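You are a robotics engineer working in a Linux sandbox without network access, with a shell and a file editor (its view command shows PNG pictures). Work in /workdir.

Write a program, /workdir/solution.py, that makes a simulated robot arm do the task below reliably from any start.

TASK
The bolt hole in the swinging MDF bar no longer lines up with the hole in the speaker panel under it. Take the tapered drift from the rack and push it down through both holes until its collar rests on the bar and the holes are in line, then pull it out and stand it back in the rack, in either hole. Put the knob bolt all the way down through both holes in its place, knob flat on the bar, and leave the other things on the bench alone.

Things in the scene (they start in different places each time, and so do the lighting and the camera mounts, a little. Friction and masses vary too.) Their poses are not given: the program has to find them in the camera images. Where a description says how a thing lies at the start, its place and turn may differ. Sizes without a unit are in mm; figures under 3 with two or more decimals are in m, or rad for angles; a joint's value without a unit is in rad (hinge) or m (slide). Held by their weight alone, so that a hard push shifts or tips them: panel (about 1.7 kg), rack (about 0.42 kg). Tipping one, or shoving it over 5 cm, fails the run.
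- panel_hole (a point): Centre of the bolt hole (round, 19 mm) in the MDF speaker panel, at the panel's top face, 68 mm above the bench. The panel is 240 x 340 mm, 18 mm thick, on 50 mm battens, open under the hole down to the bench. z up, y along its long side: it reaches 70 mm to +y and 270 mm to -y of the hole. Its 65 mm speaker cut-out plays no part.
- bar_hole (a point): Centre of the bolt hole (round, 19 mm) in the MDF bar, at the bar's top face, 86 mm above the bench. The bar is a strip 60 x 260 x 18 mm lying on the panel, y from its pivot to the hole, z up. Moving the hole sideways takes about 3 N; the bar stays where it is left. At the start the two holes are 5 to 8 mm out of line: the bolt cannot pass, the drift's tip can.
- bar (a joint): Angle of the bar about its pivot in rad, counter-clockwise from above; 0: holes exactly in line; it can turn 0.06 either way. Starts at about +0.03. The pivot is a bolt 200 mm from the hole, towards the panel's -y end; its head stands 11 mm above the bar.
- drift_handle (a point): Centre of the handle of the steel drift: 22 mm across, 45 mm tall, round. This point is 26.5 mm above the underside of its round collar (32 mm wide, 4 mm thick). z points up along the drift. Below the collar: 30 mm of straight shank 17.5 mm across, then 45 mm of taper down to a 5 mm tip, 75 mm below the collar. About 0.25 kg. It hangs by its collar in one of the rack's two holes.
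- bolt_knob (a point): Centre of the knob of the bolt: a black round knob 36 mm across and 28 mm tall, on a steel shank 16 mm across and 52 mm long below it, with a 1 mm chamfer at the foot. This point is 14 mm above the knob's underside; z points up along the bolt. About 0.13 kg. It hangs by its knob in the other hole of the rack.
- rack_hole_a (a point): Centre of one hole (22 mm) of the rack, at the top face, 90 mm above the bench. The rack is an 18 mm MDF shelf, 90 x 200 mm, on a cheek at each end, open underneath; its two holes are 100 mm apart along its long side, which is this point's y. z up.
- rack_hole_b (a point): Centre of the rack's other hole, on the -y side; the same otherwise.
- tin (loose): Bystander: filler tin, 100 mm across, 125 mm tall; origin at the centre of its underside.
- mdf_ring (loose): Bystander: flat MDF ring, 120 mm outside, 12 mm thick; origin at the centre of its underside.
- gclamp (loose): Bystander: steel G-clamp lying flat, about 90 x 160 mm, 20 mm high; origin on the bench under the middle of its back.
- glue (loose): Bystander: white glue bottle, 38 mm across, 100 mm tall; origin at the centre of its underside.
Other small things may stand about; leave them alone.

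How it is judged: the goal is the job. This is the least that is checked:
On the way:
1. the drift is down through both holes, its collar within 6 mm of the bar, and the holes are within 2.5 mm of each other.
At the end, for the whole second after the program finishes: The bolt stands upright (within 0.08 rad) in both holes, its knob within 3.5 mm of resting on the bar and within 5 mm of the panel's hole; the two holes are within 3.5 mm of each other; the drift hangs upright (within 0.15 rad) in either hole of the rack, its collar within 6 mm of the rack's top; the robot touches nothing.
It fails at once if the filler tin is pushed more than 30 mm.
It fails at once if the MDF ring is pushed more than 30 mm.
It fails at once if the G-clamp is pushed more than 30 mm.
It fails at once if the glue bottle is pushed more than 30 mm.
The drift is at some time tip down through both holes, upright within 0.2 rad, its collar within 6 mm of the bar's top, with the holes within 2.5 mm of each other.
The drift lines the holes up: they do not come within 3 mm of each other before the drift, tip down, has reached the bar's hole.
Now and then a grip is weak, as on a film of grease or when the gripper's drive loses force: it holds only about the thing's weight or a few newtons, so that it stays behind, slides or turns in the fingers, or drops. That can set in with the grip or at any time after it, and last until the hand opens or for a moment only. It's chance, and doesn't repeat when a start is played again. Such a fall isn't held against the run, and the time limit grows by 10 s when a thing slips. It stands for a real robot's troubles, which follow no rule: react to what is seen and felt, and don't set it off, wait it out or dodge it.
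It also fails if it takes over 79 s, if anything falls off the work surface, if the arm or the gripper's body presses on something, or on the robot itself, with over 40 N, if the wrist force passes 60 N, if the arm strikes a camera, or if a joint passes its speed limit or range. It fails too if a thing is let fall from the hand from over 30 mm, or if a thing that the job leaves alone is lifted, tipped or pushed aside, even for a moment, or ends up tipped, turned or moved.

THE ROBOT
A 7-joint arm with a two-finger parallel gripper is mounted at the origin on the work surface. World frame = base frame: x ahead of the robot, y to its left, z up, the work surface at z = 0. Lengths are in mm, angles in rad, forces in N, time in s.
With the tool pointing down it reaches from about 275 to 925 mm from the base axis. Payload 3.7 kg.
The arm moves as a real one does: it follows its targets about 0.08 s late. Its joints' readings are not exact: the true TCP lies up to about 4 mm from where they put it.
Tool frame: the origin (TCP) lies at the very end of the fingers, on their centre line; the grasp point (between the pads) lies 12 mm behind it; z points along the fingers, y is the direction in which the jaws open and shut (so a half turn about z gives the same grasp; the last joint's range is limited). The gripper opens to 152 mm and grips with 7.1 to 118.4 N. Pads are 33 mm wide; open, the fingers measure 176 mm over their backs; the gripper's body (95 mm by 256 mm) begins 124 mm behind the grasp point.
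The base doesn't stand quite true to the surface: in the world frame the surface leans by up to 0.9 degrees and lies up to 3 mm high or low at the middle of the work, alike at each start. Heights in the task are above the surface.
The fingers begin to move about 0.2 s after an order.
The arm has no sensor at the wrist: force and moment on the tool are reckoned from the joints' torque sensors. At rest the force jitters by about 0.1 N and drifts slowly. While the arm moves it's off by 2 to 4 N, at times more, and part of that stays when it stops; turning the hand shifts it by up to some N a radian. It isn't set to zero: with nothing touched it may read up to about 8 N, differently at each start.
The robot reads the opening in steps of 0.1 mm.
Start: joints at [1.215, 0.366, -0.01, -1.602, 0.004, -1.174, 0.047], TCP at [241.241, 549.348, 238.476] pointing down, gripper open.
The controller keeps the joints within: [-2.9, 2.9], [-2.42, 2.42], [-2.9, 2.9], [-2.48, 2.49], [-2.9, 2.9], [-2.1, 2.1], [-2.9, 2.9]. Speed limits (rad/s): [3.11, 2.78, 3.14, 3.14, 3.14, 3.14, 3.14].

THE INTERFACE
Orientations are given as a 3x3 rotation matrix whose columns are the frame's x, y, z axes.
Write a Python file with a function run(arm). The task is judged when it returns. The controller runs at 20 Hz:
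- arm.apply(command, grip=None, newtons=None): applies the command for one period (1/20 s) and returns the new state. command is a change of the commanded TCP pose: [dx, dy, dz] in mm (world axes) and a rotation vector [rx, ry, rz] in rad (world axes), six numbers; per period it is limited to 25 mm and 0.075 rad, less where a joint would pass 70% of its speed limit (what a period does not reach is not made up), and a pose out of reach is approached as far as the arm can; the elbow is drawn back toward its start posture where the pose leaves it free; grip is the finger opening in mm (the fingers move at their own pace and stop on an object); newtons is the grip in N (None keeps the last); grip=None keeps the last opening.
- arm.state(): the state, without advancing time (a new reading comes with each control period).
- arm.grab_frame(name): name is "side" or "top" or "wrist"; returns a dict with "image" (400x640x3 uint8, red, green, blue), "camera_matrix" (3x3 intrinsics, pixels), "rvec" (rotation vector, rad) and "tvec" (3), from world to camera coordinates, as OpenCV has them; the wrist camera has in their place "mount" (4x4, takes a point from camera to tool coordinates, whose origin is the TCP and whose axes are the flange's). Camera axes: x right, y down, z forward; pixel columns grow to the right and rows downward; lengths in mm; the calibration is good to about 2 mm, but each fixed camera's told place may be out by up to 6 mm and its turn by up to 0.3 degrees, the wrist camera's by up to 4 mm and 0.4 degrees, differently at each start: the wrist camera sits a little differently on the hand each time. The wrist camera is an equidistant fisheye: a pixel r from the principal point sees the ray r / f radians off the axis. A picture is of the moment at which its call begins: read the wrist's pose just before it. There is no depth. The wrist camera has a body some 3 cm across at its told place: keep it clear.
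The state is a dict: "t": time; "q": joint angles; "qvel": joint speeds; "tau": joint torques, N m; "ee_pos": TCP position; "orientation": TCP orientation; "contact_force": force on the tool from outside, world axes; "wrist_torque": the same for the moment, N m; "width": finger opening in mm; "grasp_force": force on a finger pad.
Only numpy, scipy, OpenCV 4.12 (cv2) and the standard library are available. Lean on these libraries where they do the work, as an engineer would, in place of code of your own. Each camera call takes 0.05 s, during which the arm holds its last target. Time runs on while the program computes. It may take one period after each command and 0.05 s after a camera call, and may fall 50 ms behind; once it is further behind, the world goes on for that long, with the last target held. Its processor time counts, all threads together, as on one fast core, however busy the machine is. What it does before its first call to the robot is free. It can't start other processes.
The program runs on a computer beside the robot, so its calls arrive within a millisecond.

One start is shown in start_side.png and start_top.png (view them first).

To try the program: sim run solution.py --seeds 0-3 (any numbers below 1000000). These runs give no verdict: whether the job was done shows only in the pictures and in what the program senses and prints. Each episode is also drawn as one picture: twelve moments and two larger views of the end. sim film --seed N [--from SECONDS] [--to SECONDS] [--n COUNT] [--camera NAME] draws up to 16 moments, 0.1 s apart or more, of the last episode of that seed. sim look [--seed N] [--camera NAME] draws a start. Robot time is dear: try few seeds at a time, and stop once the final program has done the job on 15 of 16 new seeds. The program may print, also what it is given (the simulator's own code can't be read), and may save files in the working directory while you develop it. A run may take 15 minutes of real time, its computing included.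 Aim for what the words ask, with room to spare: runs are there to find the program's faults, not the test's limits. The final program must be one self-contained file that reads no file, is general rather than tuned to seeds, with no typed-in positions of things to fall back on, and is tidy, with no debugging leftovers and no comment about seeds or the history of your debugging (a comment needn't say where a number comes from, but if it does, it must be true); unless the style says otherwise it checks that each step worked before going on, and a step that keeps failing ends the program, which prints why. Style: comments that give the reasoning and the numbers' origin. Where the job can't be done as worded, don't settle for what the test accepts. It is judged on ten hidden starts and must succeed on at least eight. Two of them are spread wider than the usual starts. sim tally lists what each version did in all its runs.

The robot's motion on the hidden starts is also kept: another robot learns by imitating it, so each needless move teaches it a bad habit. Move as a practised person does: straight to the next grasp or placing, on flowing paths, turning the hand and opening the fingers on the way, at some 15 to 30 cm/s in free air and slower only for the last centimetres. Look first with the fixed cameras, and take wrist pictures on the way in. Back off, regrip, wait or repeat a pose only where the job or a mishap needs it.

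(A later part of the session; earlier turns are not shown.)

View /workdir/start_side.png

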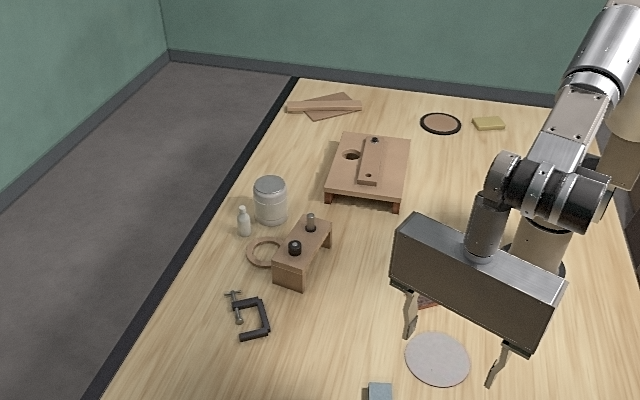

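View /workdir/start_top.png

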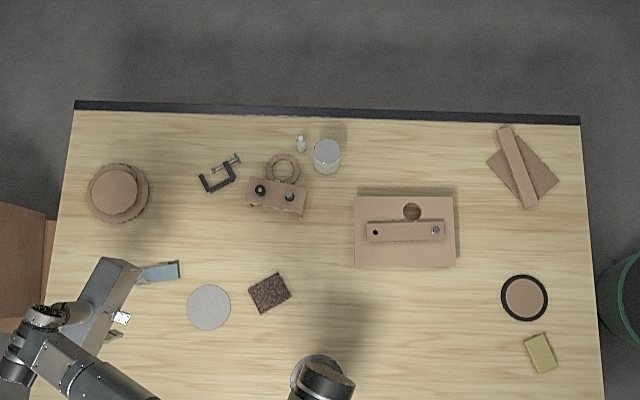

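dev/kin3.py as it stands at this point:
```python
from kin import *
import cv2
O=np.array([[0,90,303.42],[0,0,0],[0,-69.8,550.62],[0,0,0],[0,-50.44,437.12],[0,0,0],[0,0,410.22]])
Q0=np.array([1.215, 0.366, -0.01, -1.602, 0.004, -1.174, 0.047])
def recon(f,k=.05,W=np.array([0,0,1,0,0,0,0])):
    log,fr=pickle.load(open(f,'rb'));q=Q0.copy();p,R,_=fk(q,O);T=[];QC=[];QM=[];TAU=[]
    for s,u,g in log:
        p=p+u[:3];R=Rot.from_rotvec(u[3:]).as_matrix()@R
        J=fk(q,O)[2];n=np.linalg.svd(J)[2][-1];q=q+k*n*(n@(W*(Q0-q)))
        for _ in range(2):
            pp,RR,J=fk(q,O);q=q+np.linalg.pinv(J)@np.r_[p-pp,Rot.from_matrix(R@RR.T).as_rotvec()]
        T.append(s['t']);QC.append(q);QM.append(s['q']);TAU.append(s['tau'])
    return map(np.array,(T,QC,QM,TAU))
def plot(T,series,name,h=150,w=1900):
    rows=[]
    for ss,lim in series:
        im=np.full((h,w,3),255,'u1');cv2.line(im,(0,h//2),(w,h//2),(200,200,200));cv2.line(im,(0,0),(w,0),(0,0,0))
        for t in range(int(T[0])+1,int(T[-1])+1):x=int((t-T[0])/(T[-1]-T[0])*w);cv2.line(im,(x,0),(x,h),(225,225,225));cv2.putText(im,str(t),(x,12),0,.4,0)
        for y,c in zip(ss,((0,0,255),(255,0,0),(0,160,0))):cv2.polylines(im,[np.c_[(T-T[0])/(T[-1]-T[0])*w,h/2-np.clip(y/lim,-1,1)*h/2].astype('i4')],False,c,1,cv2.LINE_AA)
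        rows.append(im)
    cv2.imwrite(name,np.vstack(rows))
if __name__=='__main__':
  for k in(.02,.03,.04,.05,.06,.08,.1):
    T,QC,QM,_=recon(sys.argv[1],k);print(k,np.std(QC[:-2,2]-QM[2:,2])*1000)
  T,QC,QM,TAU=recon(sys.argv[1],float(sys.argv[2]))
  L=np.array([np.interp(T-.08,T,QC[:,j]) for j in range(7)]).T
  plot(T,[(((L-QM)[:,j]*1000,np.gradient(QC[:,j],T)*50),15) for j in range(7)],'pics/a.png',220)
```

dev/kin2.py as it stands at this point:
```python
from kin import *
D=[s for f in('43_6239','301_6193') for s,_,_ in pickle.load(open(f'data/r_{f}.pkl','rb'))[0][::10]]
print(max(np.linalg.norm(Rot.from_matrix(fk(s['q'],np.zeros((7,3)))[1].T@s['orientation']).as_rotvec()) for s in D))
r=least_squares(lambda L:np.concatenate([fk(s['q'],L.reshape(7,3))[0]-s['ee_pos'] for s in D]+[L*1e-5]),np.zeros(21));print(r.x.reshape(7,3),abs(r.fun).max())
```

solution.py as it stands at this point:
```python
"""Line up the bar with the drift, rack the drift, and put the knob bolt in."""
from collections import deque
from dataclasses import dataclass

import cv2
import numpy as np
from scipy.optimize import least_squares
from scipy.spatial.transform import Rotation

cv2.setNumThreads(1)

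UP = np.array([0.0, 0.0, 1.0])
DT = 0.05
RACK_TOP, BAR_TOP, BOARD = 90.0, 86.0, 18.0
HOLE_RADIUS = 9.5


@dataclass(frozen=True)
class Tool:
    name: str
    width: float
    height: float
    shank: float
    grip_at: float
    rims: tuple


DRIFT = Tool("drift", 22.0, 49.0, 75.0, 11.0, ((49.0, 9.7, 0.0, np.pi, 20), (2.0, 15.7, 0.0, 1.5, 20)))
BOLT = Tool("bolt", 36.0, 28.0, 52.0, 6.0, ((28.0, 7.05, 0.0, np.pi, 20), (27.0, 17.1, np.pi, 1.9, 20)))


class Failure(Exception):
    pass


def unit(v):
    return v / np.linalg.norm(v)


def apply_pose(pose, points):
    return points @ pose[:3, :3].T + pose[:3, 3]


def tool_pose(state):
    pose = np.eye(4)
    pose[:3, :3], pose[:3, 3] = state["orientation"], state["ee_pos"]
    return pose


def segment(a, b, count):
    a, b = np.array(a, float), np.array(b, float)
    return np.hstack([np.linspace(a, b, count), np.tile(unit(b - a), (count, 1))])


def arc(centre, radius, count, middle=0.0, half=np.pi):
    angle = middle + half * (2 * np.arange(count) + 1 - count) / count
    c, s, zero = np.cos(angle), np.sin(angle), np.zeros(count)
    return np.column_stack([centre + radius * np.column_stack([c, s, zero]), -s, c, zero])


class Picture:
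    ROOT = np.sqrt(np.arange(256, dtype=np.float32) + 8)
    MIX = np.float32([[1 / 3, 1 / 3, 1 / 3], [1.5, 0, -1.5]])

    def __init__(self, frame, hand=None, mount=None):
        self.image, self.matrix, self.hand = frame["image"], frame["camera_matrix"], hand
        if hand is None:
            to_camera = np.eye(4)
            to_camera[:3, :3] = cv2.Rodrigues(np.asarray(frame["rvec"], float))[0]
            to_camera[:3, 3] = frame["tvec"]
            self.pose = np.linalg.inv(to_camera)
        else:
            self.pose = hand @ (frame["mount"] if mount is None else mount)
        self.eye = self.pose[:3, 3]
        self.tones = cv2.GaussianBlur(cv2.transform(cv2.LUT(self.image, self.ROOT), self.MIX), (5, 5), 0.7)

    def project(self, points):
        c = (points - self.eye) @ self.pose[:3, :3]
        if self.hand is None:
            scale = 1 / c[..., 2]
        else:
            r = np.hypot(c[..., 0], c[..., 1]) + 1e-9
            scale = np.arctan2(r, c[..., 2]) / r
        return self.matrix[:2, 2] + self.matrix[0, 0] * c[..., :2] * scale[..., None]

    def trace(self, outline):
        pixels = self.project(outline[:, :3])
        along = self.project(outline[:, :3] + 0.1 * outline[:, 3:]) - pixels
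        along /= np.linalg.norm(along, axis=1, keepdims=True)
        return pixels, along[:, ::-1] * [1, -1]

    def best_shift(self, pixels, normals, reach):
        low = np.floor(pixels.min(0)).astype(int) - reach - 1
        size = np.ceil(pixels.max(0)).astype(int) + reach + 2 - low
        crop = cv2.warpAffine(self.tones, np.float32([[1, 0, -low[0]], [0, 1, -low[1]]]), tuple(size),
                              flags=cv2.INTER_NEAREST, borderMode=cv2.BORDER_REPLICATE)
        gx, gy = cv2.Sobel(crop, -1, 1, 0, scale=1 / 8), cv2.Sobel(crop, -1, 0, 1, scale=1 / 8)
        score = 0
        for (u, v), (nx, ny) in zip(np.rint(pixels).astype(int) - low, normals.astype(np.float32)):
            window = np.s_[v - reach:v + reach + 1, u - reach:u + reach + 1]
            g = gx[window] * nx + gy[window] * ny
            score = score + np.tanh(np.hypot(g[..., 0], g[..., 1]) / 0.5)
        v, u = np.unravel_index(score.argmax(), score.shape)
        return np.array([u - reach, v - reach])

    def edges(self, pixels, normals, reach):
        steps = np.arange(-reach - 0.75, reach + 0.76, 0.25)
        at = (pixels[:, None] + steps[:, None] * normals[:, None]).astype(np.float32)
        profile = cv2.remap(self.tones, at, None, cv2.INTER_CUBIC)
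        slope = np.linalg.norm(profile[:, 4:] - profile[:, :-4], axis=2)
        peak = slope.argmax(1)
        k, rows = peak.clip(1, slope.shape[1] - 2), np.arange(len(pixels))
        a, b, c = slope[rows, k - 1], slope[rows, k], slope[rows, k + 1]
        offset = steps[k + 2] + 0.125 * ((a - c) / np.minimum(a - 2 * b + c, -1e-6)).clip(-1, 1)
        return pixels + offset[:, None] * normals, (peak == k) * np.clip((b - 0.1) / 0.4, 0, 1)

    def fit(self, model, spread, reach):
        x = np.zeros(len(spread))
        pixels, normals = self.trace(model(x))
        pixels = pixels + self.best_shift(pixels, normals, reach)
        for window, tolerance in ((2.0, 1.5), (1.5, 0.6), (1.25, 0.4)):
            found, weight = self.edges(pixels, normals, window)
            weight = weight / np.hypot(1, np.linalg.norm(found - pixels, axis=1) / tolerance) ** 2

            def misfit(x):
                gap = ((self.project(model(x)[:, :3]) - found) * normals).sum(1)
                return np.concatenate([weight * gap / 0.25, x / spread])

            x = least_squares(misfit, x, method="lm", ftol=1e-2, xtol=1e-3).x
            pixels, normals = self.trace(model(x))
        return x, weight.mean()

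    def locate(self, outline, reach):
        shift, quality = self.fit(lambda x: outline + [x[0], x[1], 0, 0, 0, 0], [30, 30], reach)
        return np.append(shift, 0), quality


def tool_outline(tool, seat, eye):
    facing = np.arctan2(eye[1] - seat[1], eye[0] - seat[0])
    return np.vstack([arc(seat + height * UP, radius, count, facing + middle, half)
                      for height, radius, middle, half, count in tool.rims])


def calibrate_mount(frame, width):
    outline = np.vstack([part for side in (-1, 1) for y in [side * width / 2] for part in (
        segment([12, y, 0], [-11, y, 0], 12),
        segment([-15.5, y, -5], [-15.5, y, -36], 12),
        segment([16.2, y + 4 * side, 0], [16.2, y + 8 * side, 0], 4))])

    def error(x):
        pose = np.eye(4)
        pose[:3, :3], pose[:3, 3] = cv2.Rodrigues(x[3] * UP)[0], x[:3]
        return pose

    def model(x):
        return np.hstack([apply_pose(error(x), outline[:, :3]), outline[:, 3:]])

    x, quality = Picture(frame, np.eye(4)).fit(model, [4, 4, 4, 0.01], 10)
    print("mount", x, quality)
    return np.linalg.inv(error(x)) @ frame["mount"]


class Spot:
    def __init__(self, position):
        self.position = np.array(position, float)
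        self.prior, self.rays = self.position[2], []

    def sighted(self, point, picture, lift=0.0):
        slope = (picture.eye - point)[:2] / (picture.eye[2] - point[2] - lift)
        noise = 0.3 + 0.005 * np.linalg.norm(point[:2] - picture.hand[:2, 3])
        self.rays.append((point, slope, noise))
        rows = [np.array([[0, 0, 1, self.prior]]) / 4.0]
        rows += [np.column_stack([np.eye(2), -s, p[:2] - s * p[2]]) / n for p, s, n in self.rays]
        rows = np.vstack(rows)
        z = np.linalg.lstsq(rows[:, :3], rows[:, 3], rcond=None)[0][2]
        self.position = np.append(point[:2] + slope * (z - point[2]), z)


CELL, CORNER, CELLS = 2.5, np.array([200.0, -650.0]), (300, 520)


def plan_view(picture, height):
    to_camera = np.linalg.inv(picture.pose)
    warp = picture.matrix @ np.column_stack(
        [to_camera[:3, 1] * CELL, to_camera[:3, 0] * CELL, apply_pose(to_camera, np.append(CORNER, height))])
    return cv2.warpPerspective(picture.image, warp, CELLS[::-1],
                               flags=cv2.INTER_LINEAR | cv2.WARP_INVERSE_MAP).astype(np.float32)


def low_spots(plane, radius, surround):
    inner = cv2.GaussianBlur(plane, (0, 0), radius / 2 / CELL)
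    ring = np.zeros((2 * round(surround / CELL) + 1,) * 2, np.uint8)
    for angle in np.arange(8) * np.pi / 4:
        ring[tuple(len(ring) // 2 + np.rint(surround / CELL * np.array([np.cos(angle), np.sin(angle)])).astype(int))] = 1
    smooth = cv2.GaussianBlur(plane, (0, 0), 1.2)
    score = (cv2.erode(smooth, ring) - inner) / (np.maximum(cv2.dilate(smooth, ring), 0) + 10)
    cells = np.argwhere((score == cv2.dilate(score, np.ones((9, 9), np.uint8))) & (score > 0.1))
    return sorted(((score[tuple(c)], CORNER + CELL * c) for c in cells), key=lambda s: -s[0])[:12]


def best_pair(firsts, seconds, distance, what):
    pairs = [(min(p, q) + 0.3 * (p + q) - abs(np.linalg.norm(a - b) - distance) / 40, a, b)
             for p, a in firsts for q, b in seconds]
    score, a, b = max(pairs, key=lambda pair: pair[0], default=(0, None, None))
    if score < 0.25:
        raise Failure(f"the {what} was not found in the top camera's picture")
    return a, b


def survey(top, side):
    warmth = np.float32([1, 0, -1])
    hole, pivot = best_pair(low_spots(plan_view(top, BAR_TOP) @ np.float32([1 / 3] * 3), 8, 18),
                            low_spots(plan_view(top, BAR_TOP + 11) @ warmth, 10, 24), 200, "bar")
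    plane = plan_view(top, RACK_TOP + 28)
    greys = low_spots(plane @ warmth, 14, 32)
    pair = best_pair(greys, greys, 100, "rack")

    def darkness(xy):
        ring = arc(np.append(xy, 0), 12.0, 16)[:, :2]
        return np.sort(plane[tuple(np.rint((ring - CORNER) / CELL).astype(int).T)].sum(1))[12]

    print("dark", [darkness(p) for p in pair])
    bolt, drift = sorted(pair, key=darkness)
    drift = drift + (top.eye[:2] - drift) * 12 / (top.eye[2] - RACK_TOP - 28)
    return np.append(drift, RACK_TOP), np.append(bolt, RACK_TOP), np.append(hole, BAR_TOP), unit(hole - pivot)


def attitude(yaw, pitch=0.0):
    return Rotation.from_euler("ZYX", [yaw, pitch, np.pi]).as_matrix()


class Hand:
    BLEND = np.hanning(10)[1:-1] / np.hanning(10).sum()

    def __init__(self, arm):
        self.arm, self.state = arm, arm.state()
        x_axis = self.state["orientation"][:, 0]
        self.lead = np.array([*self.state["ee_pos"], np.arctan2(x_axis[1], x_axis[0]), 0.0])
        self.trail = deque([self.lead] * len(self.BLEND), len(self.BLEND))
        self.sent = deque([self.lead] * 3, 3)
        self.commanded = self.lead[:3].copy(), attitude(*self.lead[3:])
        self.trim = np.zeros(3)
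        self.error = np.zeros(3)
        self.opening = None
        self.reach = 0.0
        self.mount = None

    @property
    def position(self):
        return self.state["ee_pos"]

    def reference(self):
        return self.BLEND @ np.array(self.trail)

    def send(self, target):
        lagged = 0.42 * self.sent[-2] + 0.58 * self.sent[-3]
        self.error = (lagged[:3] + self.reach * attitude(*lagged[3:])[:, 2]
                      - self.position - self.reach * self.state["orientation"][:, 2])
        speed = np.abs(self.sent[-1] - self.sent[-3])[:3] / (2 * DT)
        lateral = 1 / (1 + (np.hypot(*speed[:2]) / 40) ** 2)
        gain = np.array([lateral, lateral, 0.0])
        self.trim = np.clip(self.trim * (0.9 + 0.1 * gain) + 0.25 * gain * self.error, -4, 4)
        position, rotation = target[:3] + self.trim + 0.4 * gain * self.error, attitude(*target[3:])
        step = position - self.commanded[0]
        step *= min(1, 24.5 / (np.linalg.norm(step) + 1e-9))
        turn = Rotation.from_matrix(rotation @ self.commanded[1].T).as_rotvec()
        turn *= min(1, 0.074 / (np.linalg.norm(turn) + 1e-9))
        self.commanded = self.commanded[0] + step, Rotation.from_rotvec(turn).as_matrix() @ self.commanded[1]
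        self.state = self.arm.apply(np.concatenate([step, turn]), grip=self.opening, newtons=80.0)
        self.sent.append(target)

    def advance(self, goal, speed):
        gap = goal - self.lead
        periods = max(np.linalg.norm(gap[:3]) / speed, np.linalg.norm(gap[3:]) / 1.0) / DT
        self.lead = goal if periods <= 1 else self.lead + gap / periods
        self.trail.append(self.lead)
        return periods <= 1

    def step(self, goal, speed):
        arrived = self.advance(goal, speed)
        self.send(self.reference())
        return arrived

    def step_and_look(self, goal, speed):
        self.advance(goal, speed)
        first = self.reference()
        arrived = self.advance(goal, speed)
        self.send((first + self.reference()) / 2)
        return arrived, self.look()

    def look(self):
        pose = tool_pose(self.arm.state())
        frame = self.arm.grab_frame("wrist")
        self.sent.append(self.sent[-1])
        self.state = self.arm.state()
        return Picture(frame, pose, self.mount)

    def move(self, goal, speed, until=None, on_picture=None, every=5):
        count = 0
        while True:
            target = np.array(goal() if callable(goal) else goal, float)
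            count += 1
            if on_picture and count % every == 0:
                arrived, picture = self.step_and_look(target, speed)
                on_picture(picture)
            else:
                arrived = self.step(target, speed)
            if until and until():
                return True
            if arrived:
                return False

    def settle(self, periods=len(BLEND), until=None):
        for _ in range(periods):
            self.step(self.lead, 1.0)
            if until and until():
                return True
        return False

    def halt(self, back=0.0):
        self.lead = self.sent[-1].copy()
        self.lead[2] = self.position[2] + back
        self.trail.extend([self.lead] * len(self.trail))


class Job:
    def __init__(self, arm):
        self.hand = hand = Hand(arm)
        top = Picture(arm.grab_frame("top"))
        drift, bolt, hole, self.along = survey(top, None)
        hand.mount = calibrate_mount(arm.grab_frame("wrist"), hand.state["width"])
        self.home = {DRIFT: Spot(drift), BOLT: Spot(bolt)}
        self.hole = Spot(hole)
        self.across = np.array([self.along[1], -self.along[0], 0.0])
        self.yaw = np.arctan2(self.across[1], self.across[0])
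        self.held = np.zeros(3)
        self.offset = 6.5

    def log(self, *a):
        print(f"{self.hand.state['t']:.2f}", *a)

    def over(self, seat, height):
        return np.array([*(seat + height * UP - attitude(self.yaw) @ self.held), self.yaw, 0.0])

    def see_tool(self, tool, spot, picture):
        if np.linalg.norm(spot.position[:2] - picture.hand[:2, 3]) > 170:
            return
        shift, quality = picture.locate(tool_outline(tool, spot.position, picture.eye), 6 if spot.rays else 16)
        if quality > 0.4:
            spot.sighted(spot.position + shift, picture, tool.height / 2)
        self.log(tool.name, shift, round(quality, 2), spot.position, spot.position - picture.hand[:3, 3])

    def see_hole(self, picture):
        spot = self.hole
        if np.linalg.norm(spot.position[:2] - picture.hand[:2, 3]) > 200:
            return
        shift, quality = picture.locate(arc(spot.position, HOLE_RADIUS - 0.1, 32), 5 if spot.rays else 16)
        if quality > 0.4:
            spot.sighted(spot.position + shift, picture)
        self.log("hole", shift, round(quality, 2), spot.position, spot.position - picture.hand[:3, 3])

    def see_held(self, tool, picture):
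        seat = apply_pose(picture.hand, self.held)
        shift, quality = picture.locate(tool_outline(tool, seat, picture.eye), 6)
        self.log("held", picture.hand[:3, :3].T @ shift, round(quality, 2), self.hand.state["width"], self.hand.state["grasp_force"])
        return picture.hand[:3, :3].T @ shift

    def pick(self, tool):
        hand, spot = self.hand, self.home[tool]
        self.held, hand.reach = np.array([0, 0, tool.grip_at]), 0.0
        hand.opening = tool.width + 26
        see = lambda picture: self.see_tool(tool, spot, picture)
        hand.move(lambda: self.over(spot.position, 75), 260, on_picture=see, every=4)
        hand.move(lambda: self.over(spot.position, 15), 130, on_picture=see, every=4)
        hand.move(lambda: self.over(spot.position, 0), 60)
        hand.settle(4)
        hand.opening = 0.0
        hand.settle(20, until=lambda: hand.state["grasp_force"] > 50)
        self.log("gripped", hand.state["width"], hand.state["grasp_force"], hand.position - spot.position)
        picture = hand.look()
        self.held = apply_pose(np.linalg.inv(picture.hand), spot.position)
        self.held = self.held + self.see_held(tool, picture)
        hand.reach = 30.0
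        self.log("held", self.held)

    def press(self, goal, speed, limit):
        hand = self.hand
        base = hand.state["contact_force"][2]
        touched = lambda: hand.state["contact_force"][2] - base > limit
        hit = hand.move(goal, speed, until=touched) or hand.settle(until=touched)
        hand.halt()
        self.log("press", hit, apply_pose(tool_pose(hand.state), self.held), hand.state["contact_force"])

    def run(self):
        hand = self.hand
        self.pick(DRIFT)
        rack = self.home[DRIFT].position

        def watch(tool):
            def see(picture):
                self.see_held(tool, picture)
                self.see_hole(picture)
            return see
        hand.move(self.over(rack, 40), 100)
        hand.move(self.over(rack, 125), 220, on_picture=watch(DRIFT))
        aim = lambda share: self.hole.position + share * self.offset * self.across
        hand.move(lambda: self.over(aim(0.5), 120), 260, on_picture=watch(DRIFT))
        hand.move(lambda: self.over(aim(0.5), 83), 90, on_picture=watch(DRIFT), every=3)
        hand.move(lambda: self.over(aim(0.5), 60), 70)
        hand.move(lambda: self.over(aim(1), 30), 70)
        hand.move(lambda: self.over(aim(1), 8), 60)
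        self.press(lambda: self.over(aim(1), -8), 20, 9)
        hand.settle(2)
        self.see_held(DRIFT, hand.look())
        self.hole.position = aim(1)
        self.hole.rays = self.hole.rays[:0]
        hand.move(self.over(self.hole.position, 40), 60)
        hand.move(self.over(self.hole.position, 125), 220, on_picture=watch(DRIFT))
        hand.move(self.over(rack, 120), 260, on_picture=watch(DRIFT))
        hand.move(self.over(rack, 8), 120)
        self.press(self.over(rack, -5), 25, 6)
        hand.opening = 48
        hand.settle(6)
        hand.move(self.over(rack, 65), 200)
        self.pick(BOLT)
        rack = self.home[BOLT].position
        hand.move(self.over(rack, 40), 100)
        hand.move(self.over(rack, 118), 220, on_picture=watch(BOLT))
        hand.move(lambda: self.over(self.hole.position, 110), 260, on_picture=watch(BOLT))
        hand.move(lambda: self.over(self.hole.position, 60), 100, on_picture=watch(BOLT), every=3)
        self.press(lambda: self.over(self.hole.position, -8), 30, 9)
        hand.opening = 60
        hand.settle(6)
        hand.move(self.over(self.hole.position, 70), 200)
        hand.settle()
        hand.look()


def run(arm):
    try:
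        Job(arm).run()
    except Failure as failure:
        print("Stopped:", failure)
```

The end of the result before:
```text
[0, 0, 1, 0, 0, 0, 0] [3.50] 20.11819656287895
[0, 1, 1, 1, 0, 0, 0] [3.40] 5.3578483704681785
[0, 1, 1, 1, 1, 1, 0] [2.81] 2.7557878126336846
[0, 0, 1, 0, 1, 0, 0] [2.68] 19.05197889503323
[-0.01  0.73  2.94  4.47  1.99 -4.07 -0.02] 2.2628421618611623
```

```bash
cd /workdir; sed -i 's/W=np.array(\[0,0,1,0,0,0,0\])/W=np.array([0,1,1,1,1,1,0])/; s/for k in(.02,.03,.04,.05,.06,.08,.1)/for k in(.025,.028,.03)/' dev/kin3.py; python3 dev/kin3.py data/r_43_6239.pkl .028
```

View /workdir/pics/a.png

```text
0.025 9.462626554702755
0.028 4.0230556430083135
0.03 3.219676216148041
```

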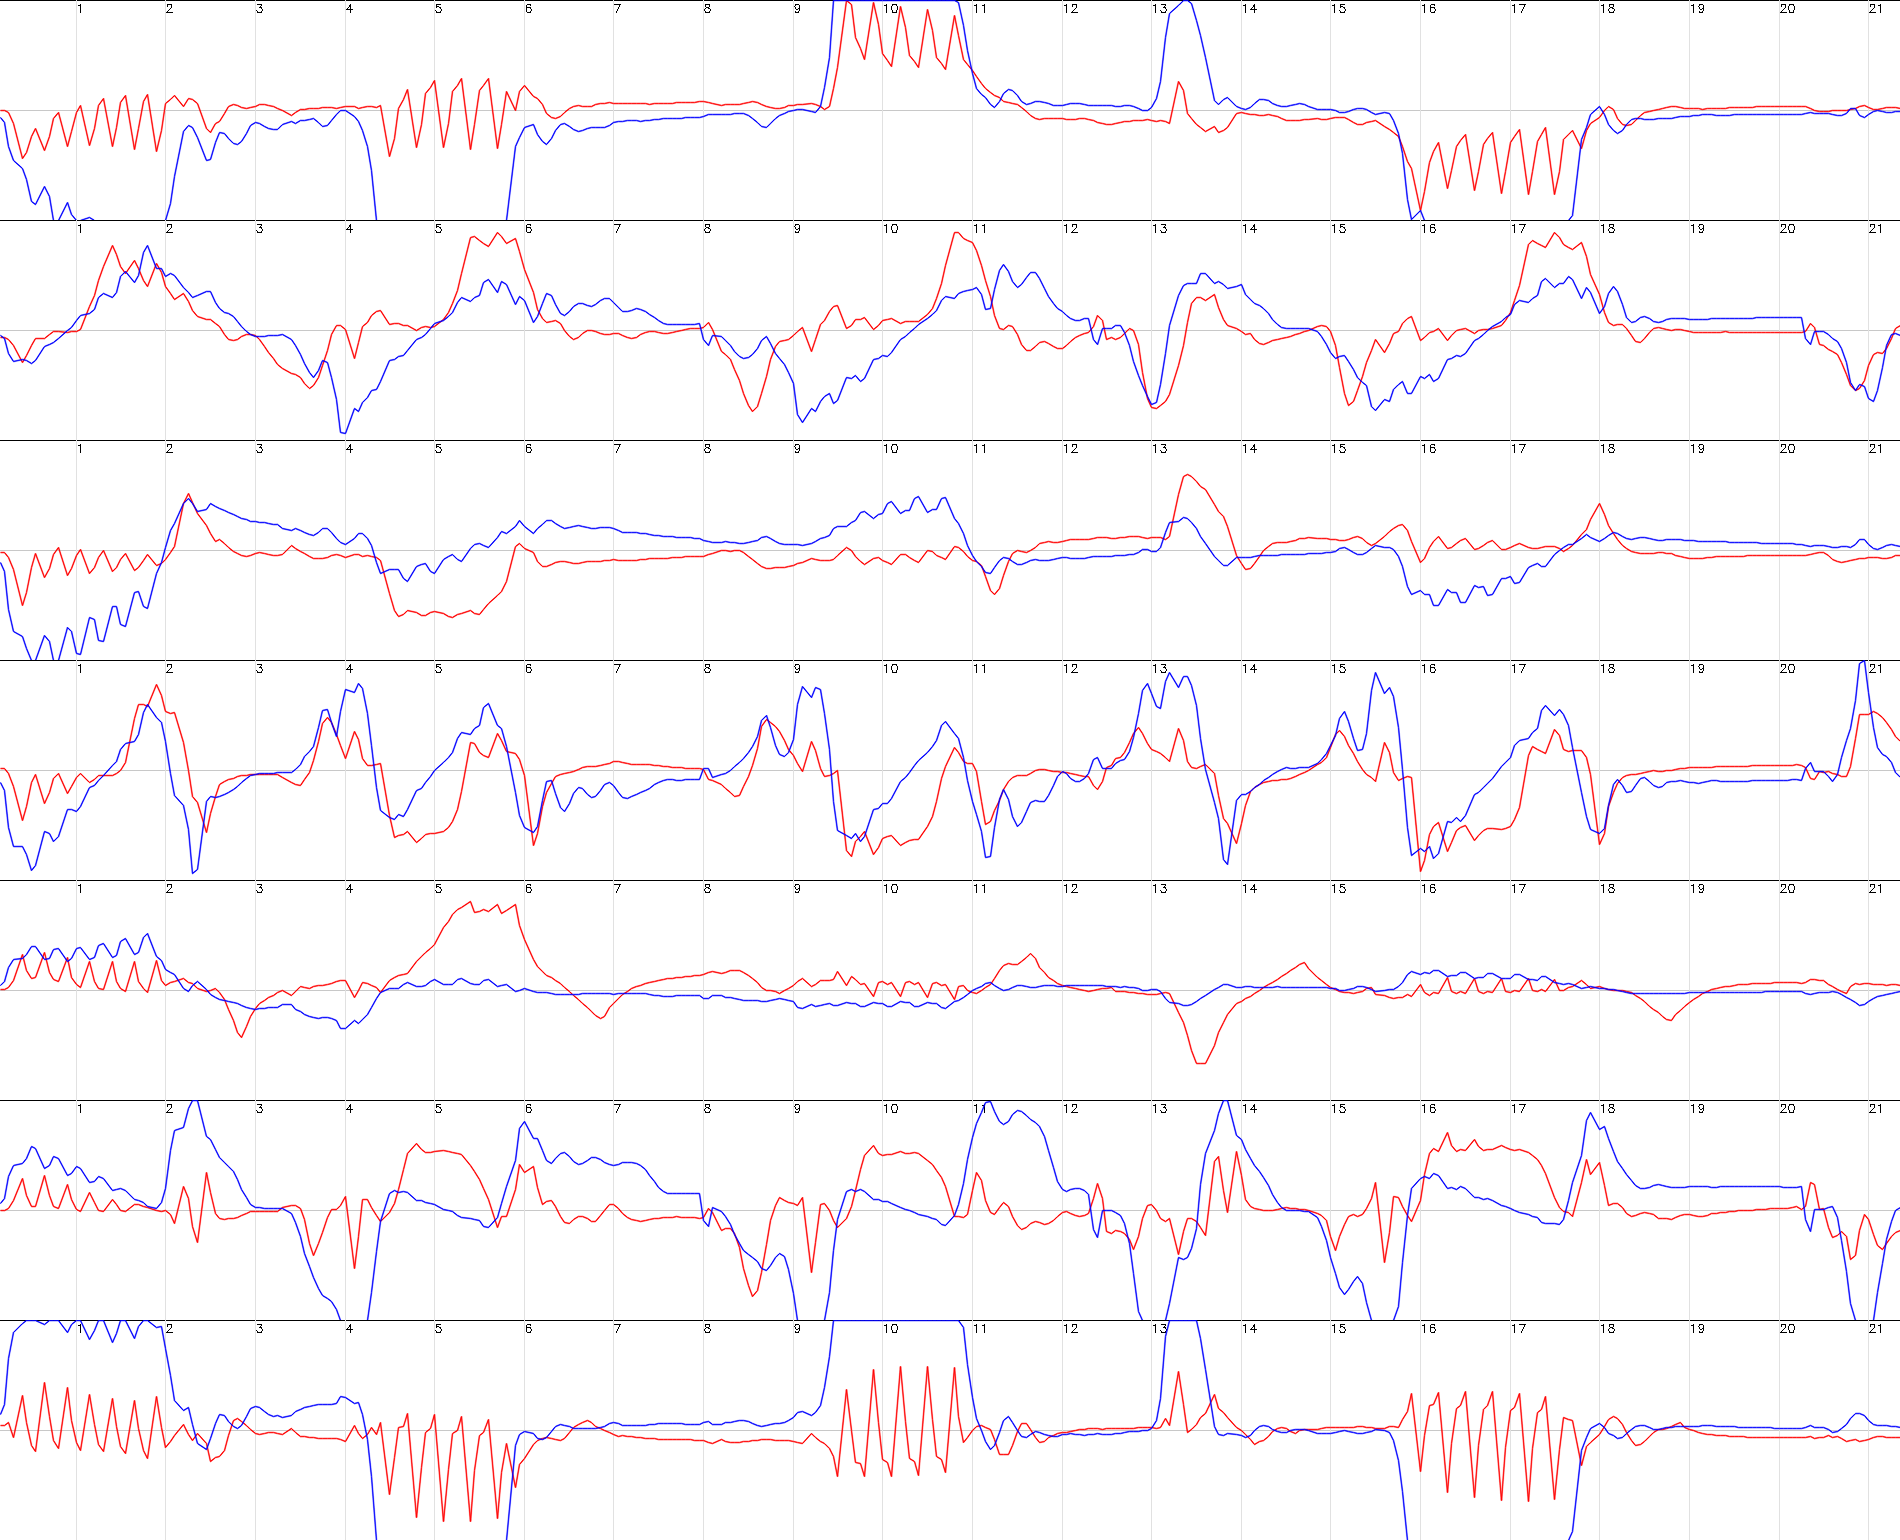

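```bash
cd /workdir; cat > dev/kin5.py <<'E'
from kin3 import *
DATA=[list(recon(f'data/r_{f}.pkl',.029)) for f in('43_6239','301_6193')]
h=.01
def simu(T,QC,x):
    d=x[:7]/1000;Ti,v0,tl,td,tq,pw=x[7:13]
    t=np.arange(T[0]-.05,T[-1]+h,h)
    # command ramps over its period
    TT=np.sort(np.r_[T,T-.0499]);QQ=np.repeat(np.vstack([Q0,QC]),2,0)[1:-1]
    C=np.array([np.interp(t-td,TT,QQ[:,j]) for j in range(7)]).T
    r=Q0.copy();q=Q0.copy();I=np.zeros(7);out=[]
    for c in C:
        v=(c-r)/tl;r=r+h*v
        g=1/(1+(np.abs(v).max()/v0)**pw)
        I+=h*g*(r-q)/Ti
        z=r+I+v*tq;q=q+min(1,h/tq)*(np.clip(q,z-d,z+d)-q);out.append(q)
    out=np.array(out);return np.array([np.interp(T,t,out[:,j]) for j in range(7)]).T
def res(x):return np.concatenate([((simu(T,QC,x)-QM)*[.3,1,.3,1,.5,1,.2]).ravel()*1000 for T,QC,QM,_ in DATA])
if __name__=='__main__':
  x=np.array([5,6,4,4,5,4,2,.2,.25,.04,.02,.03,6])
  s=least_squares(res,x,x_scale=x,loss='soft_l1',diff_step=.02,max_nfev=25,bounds=(x*.3-np.eye(13)[10],x*4));print(list(s.x.round(3)),s.fun.std())
  T,QC,QM,_=DATA[0];S=simu(T,QC,s.x)
  L=np.array([np.interp(T-.08,T,QC[:,j]) for j in range(7)]).T
  plot(T,[(((L-QM)[:,j]*1000,(L-S)[:,j]*1000),15) for j in range(7)],'pics/a.png',200)
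E
time python3 dev/kin5.py
```

View /workdir/pics/a.png

```text
[np.float64(5.167), np.float64(7.153), np.float64(3.314), np.float64(5.994), np.float64(5.25), np.float64(5.15), np.float64(1.481), np.float64(0.224), np.float64(0.321), np.float64(0.06), np.float64(0.035), np.float64(0.093), np.float64(22.641)] 1.099756534572113

real	0m29.736s
user	0m35.906s
sys	0m0.207s
```

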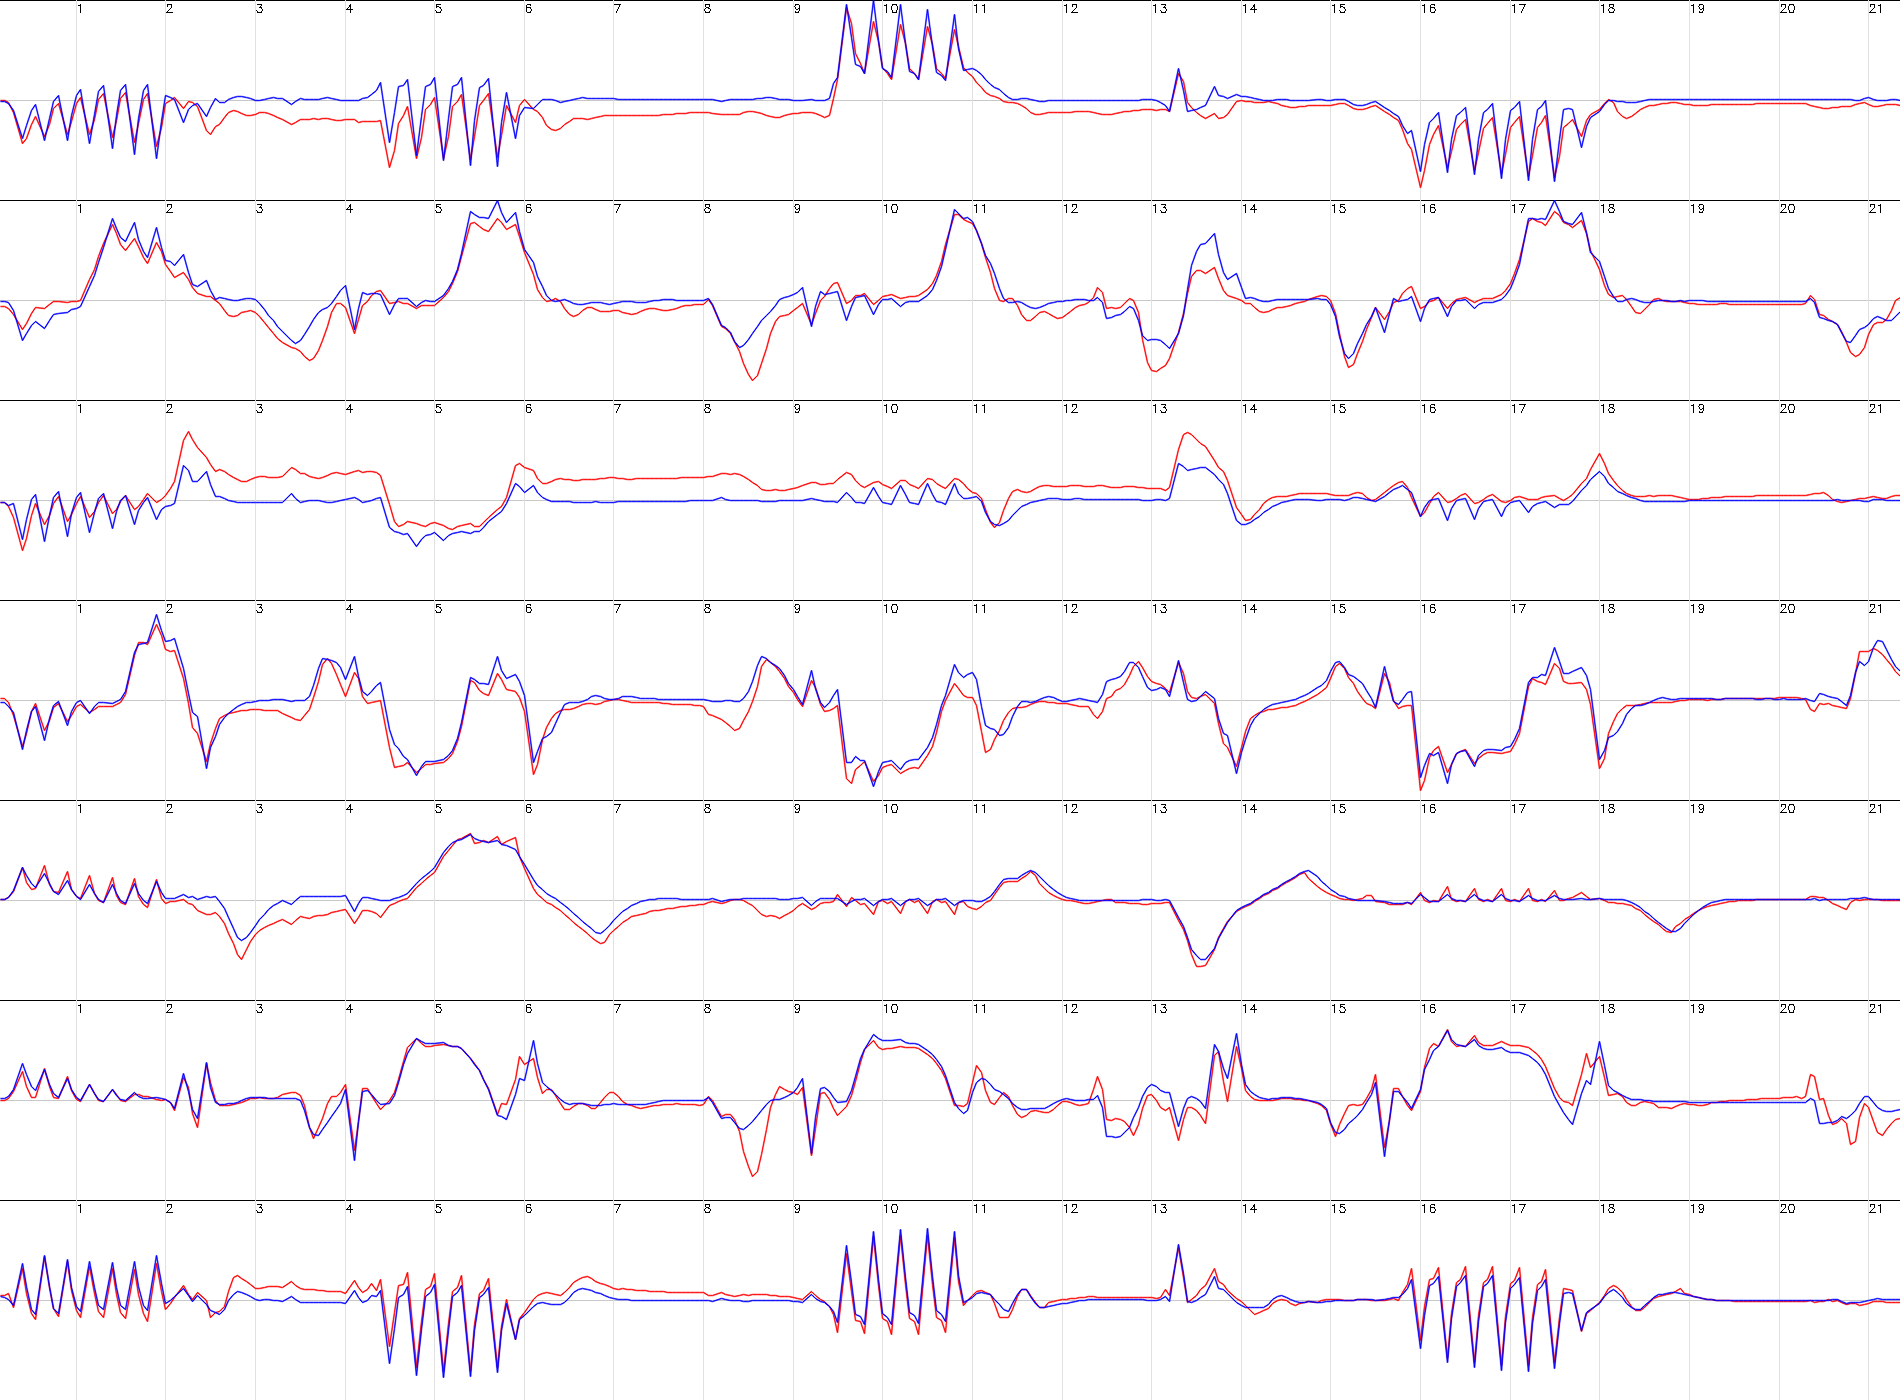

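```bash
cd /workdir; python3 - <<'E'
s=open('solution.py').read()
a=s.index('class Hand:');b=s.index('    def advance(')
s=s[:a]+'''class Stiction:
    AXES = np.array([[0, 0, 1], [0, 1, 0], [0, 0, 1], [0, -1, 0], [0, 0, 1], [0, -1, 0], [0, 0, 1.0]])
    LINKS = np.array([[0, 90, 303.4], [0, 0, 0], [0, -69.8, 550.6], [0, 0, 0], [0, -50.4, 437.1], [0, 0, 0], [0, 0, 410.2]])
    PLAY = np.array([5.2, 7.2, 3.3, 6.0, 5.2, 5.2, 1.5]) * 1e-3
    PULL = 0.029 * np.array([0, 1, 1, 1, 1, 1, 0])
    EPS = 5e-4
    def __init__(self, posture):
        self.posture, self.sense, self.push = posture, np.zeros(7), np.zeros(7)

    def jacobian(self, q):
        rotation, point, axes, origins = np.eye(3), np.zeros(3), [], []
        for axis, link, angle in zip(self.AXES, self.LINKS, q):
            axes.append(rotation @ axis)
            origins.append(point)
            rotation = rotation @ cv2.Rodrigues(axis * angle)[0]
            point = point + rotation @ link
        return np.vstack([np.cross(axes, point - origins).T, np.transpose(axes)])

    def offset(self, q, twist):
        jacobian = self.jacobian(q)
        pull = self.PULL * (self.posture - q)
        step = pull + np.linalg.pinv(jacobian) @ (twist - jacobian @ pull)
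        if np.abs(step).max() < 0.32 * DT:
            self.push *= np.exp(-DT / 0.22)
        sense = np.clip(self.sense + step / self.EPS, -1, 1)
        self.push += self.PLAY * (sense - self.sense)
        self.sense = sense
        return jacobian @ self.push


def turn_between(before, after):
    return Rotation.from_matrix(after @ before.T).as_rotvec()


class Hand:
    BLEND = np.hanning(10)[1:-1] / np.hanning(10).sum()
    KI, KP = 0.25, 0.4

    def __init__(self, arm):
        self.arm, self.state = arm, arm.state()
        x_axis = self.state["orientation"][:, 0]
        self.lead = np.array([*self.state["ee_pos"], np.arctan2(x_axis[1], x_axis[0]), 0.0])
        self.trail = deque([self.lead] * len(self.BLEND), len(self.BLEND))
        self.sent = deque([self.lead] * 3, 3)
        self.commanded = self.lead[:3].copy(), attitude(*self.lead[3:])
        self.stiction = Stiction(self.state["q"])
        self.trim = np.zeros(3)
        self.error = np.zeros(3)
        self.opening = None
        self.reach = 0.0
        self.mount = None

    @property
    def position(self):
        return self.state["ee_pos"]

    def reference(self):
        return self.BLEND @ np.array(self.trail)

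    def send(self, target):
        lagged = 0.6 * self.sent[-2] + 0.4 * self.sent[-3] if 0 else 0.42 * self.sent[-2] + 0.58 * self.sent[-3]
        self.error = (lagged[:3] + self.reach * attitude(*lagged[3:])[:, 2]
                      - self.position - self.reach * self.state["orientation"][:, 2])
        speed = np.abs(self.sent[-1] - self.sent[-3])[:3] / (2 * DT)
        lateral = 1 / (1 + (np.hypot(*speed[:2]) / 40) ** 2)
        gain = np.array([lateral, lateral, 0.0])
        self.trim = np.clip(self.trim * (0.9 + 0.1 * gain) + self.KI * gain * self.error, -4, 4)
        rotation = attitude(*target[3:])
        twist = np.concatenate([(target - self.sent[-1])[:3], turn_between(attitude(*self.sent[-1][3:]), rotation)])
        push = self.stiction.offset(self.state["q"], twist)
        step = target[:3] + push[:3] + self.trim + self.KP * gain * self.error - self.commanded[0]
        step *= min(1, 24.5 / (np.linalg.norm(step) + 1e-9))
        turn = turn_between(self.commanded[1], cv2.Rodrigues(push[3:])[0] @ rotation)
        turn *= min(1, 0.074 / (np.linalg.norm(turn) + 1e-9))
        self.commanded = self.commanded[0] + step, cv2.Rodrigues(turn)[0] @ self.commanded[1]
        self.state = self.arm.apply(np.concatenate([step, turn]), grip=self.opening, newtons=80.0)
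        self.sent.append(target)

'''+s[b:]
open('solution.py','w').write(s)
E
cat > dev/fake.py <<'E'
import sys;sys.path.insert(0,'/workdir')
from kin3 import *
import solution as S
class Fake:
    def __init__(s,k=1):
        s.qc=Q0.copy();s.p,s.R,_=fk(Q0,O);s.r=Q0.copy();s.q=Q0.copy();s.I=np.zeros(7);s.t=0;s.d=k*np.array([5.2,7.2,3.3,6,5.2,5.2,1.5])/1000;s.buf=[Q0]*3;s.log=[]
    def state(s):
        p,R,_=fk(s.q,O);return dict(t=s.t,q=s.q.copy(),ee_pos=p,orientation=R)
    def go(s,q0):
        for i in range(5):
            s.buf.append(q0+(s.qc-q0)*(i+1)/5);c=s.buf.pop(0);v=(c-s.r)/.06;s.r=s.r+.01*v
            s.I+=.01*(abs(v).max()<.32)*(s.r-s.q)/.224;z=s.r+s.I+v*.093;s.q=s.q+.01/.093*(np.clip(s.q,z-s.d,z+s.d)-s.q)
        s.t+=.05;s.log.append(s.state());return s.log[-1]
    def apply(s,u,grip=None,newtons=None):
        s.p=s.p+u[:3];s.R=Rot.from_rotvec(u[3:]).as_matrix()@s.R;q0=q=s.qc
        n=np.linalg.svd(fk(q,O)[2])[2][-1];q=q+.029*n*(n@((Q0-q)*[0,1,1,1,1,1,0]))
        for _ in range(2):
            pp,RR,J=fk(q,O);q=q+np.linalg.pinv(J)@np.r_[s.p-pp,Rot.from_matrix(s.R@RR.T).as_rotvec()]
        s.qc=q;return s.go(q0)
def trial(k,a,b,yaw):
    f=Fake(k);h=S.Hand(f);P=lambda xy,z:np.array([*xy,z,yaw,0]);h.reach=30;E={}
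    def seg(name,xy,z,v,settle=0):
        n=len(f.log);h.move(P(xy,z),v);h.settle(settle)
        if name:E.setdefault(name,[]).extend(np.linalg.norm((s['ee_pos']+30*s['orientation'][:,2])[:2]-xy) for s in f.log[n:])
    seg('',a,175,260);seg('',a,115,130);seg('',a,100,60,4);seg('grip',a,100,60,8);seg('lift',a,140,100);seg('lift',a,220,220);seg('',b,215,260);seg('',b,180,90);seg('enter',b,150,70);seg('in',b,103,70);seg('in',b,95,12,4);seg('out',b,135,60);seg('out2',b,200,220)
    return [max(v) for v in E.values()]
if __name__=='__main__':
  P0=S.Stiction.PLAY.copy()
  print('grip lift enter in out out2')
  for m,eps,ki,kp in[(0,5e-4,.25,.4),(1,5e-4,0,0),(1,5e-4,.25,.4),(1,5e-4,.15,.2),(1,2e-4,.15,.2),(1,1e-3,.15,.2),(1,2e-4,.1,.4),(1,2e-4,.2,0),(np.array([0,1,0,1,0,1,0]),2e-4,.15,.2),(np.array([0,1,0,1,1,1,0]),2e-4,.15,.2),(.8,2e-4,.15,.2),(1.2,2e-4,.15,.2)]:
    S.Stiction.PLAY=P0*m;S.Stiction.EPS=eps;S.Hand.KI=ki;S.Hand.KP=kp
    r=np.array([trial(1,*c) for c in(([533,203],[552,-186],-.3),([610,328],[600,-63],.3),([456,67],[430,-232],-.3),([490,377],[597,-62],0))]);print(m,eps,ki,kp,r.mean(0),r.max(0))
E
python3 dev/fake.py
```

```text
grip lift enter in out out2
0 0.0005 0.25 0.4 [0.99 2.68 2.46 0.88 3.83 1.36] [1.45 2.76 2.88 0.96 3.88 1.40]
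1 0.0005 0 0 [0.33 0.86 0.80 0.58 0.59 0.51] [0.48 1.09 1.04 0.70 0.63 0.88]
1 0.0005 0.25 0.4 [0.36 1.04 1.05 0.37 0.60 0.38] [0.42 1.15 1.29 0.47 0.63 0.73]
1 0.0005 0.15 0.2 [0.36 0.98 0.86 0.49 0.58 0.45] [0.42 1.09 1.18 0.60 0.61 0.76]
1 0.0002 0.15 0.2 [0.47 1.16 0.99 0.54 0.85 0.54] [0.58 1.23 1.72 0.67 0.94 1.17]
1 0.001 0.15 0.2 [0.30 0.91 0.75 0.55 0.60 0.36] [0.39 0.98 0.82 0.74 0.68 0.43]
1 0.0002 0.1 0.4 [0.45 1.13 0.92 0.50 0.85 0.49] [0.60 1.19 1.51 0.56 0.95 1.18]
1 0.0002 0.2 0 [0.50 1.21 1.15 0.63 0.84 0.61] [0.57 1.30 1.93 0.93 0.93 1.14]
[0 1 0 1 0 1 0] 0.0002 0.15 0.2 [1.09 1.21 1.08 0.96 0.89 0.33] [1.75 1.32 1.61 1.10 0.97 0.35]
[0 1 0 1 1 1 0] 0.0002 0.15 0.2 [0.54 1.18 1.16 0.43 0.85 0.33] [0.89 1.25 2.46 0.50 0.93 0.35]
0.8 0.0002 0.15 0.2 [0.63 0.82 1.29 0.73 1.14 0.68] [0.76 1.04 1.91 0.82 1.17 0.98]
1.2 0.0002 0.15 0.2 [0.73 1.80 0.87 0.51 1.80 0.45] [0.78 1.95 1.47 0.87 1.93 1.65]
```

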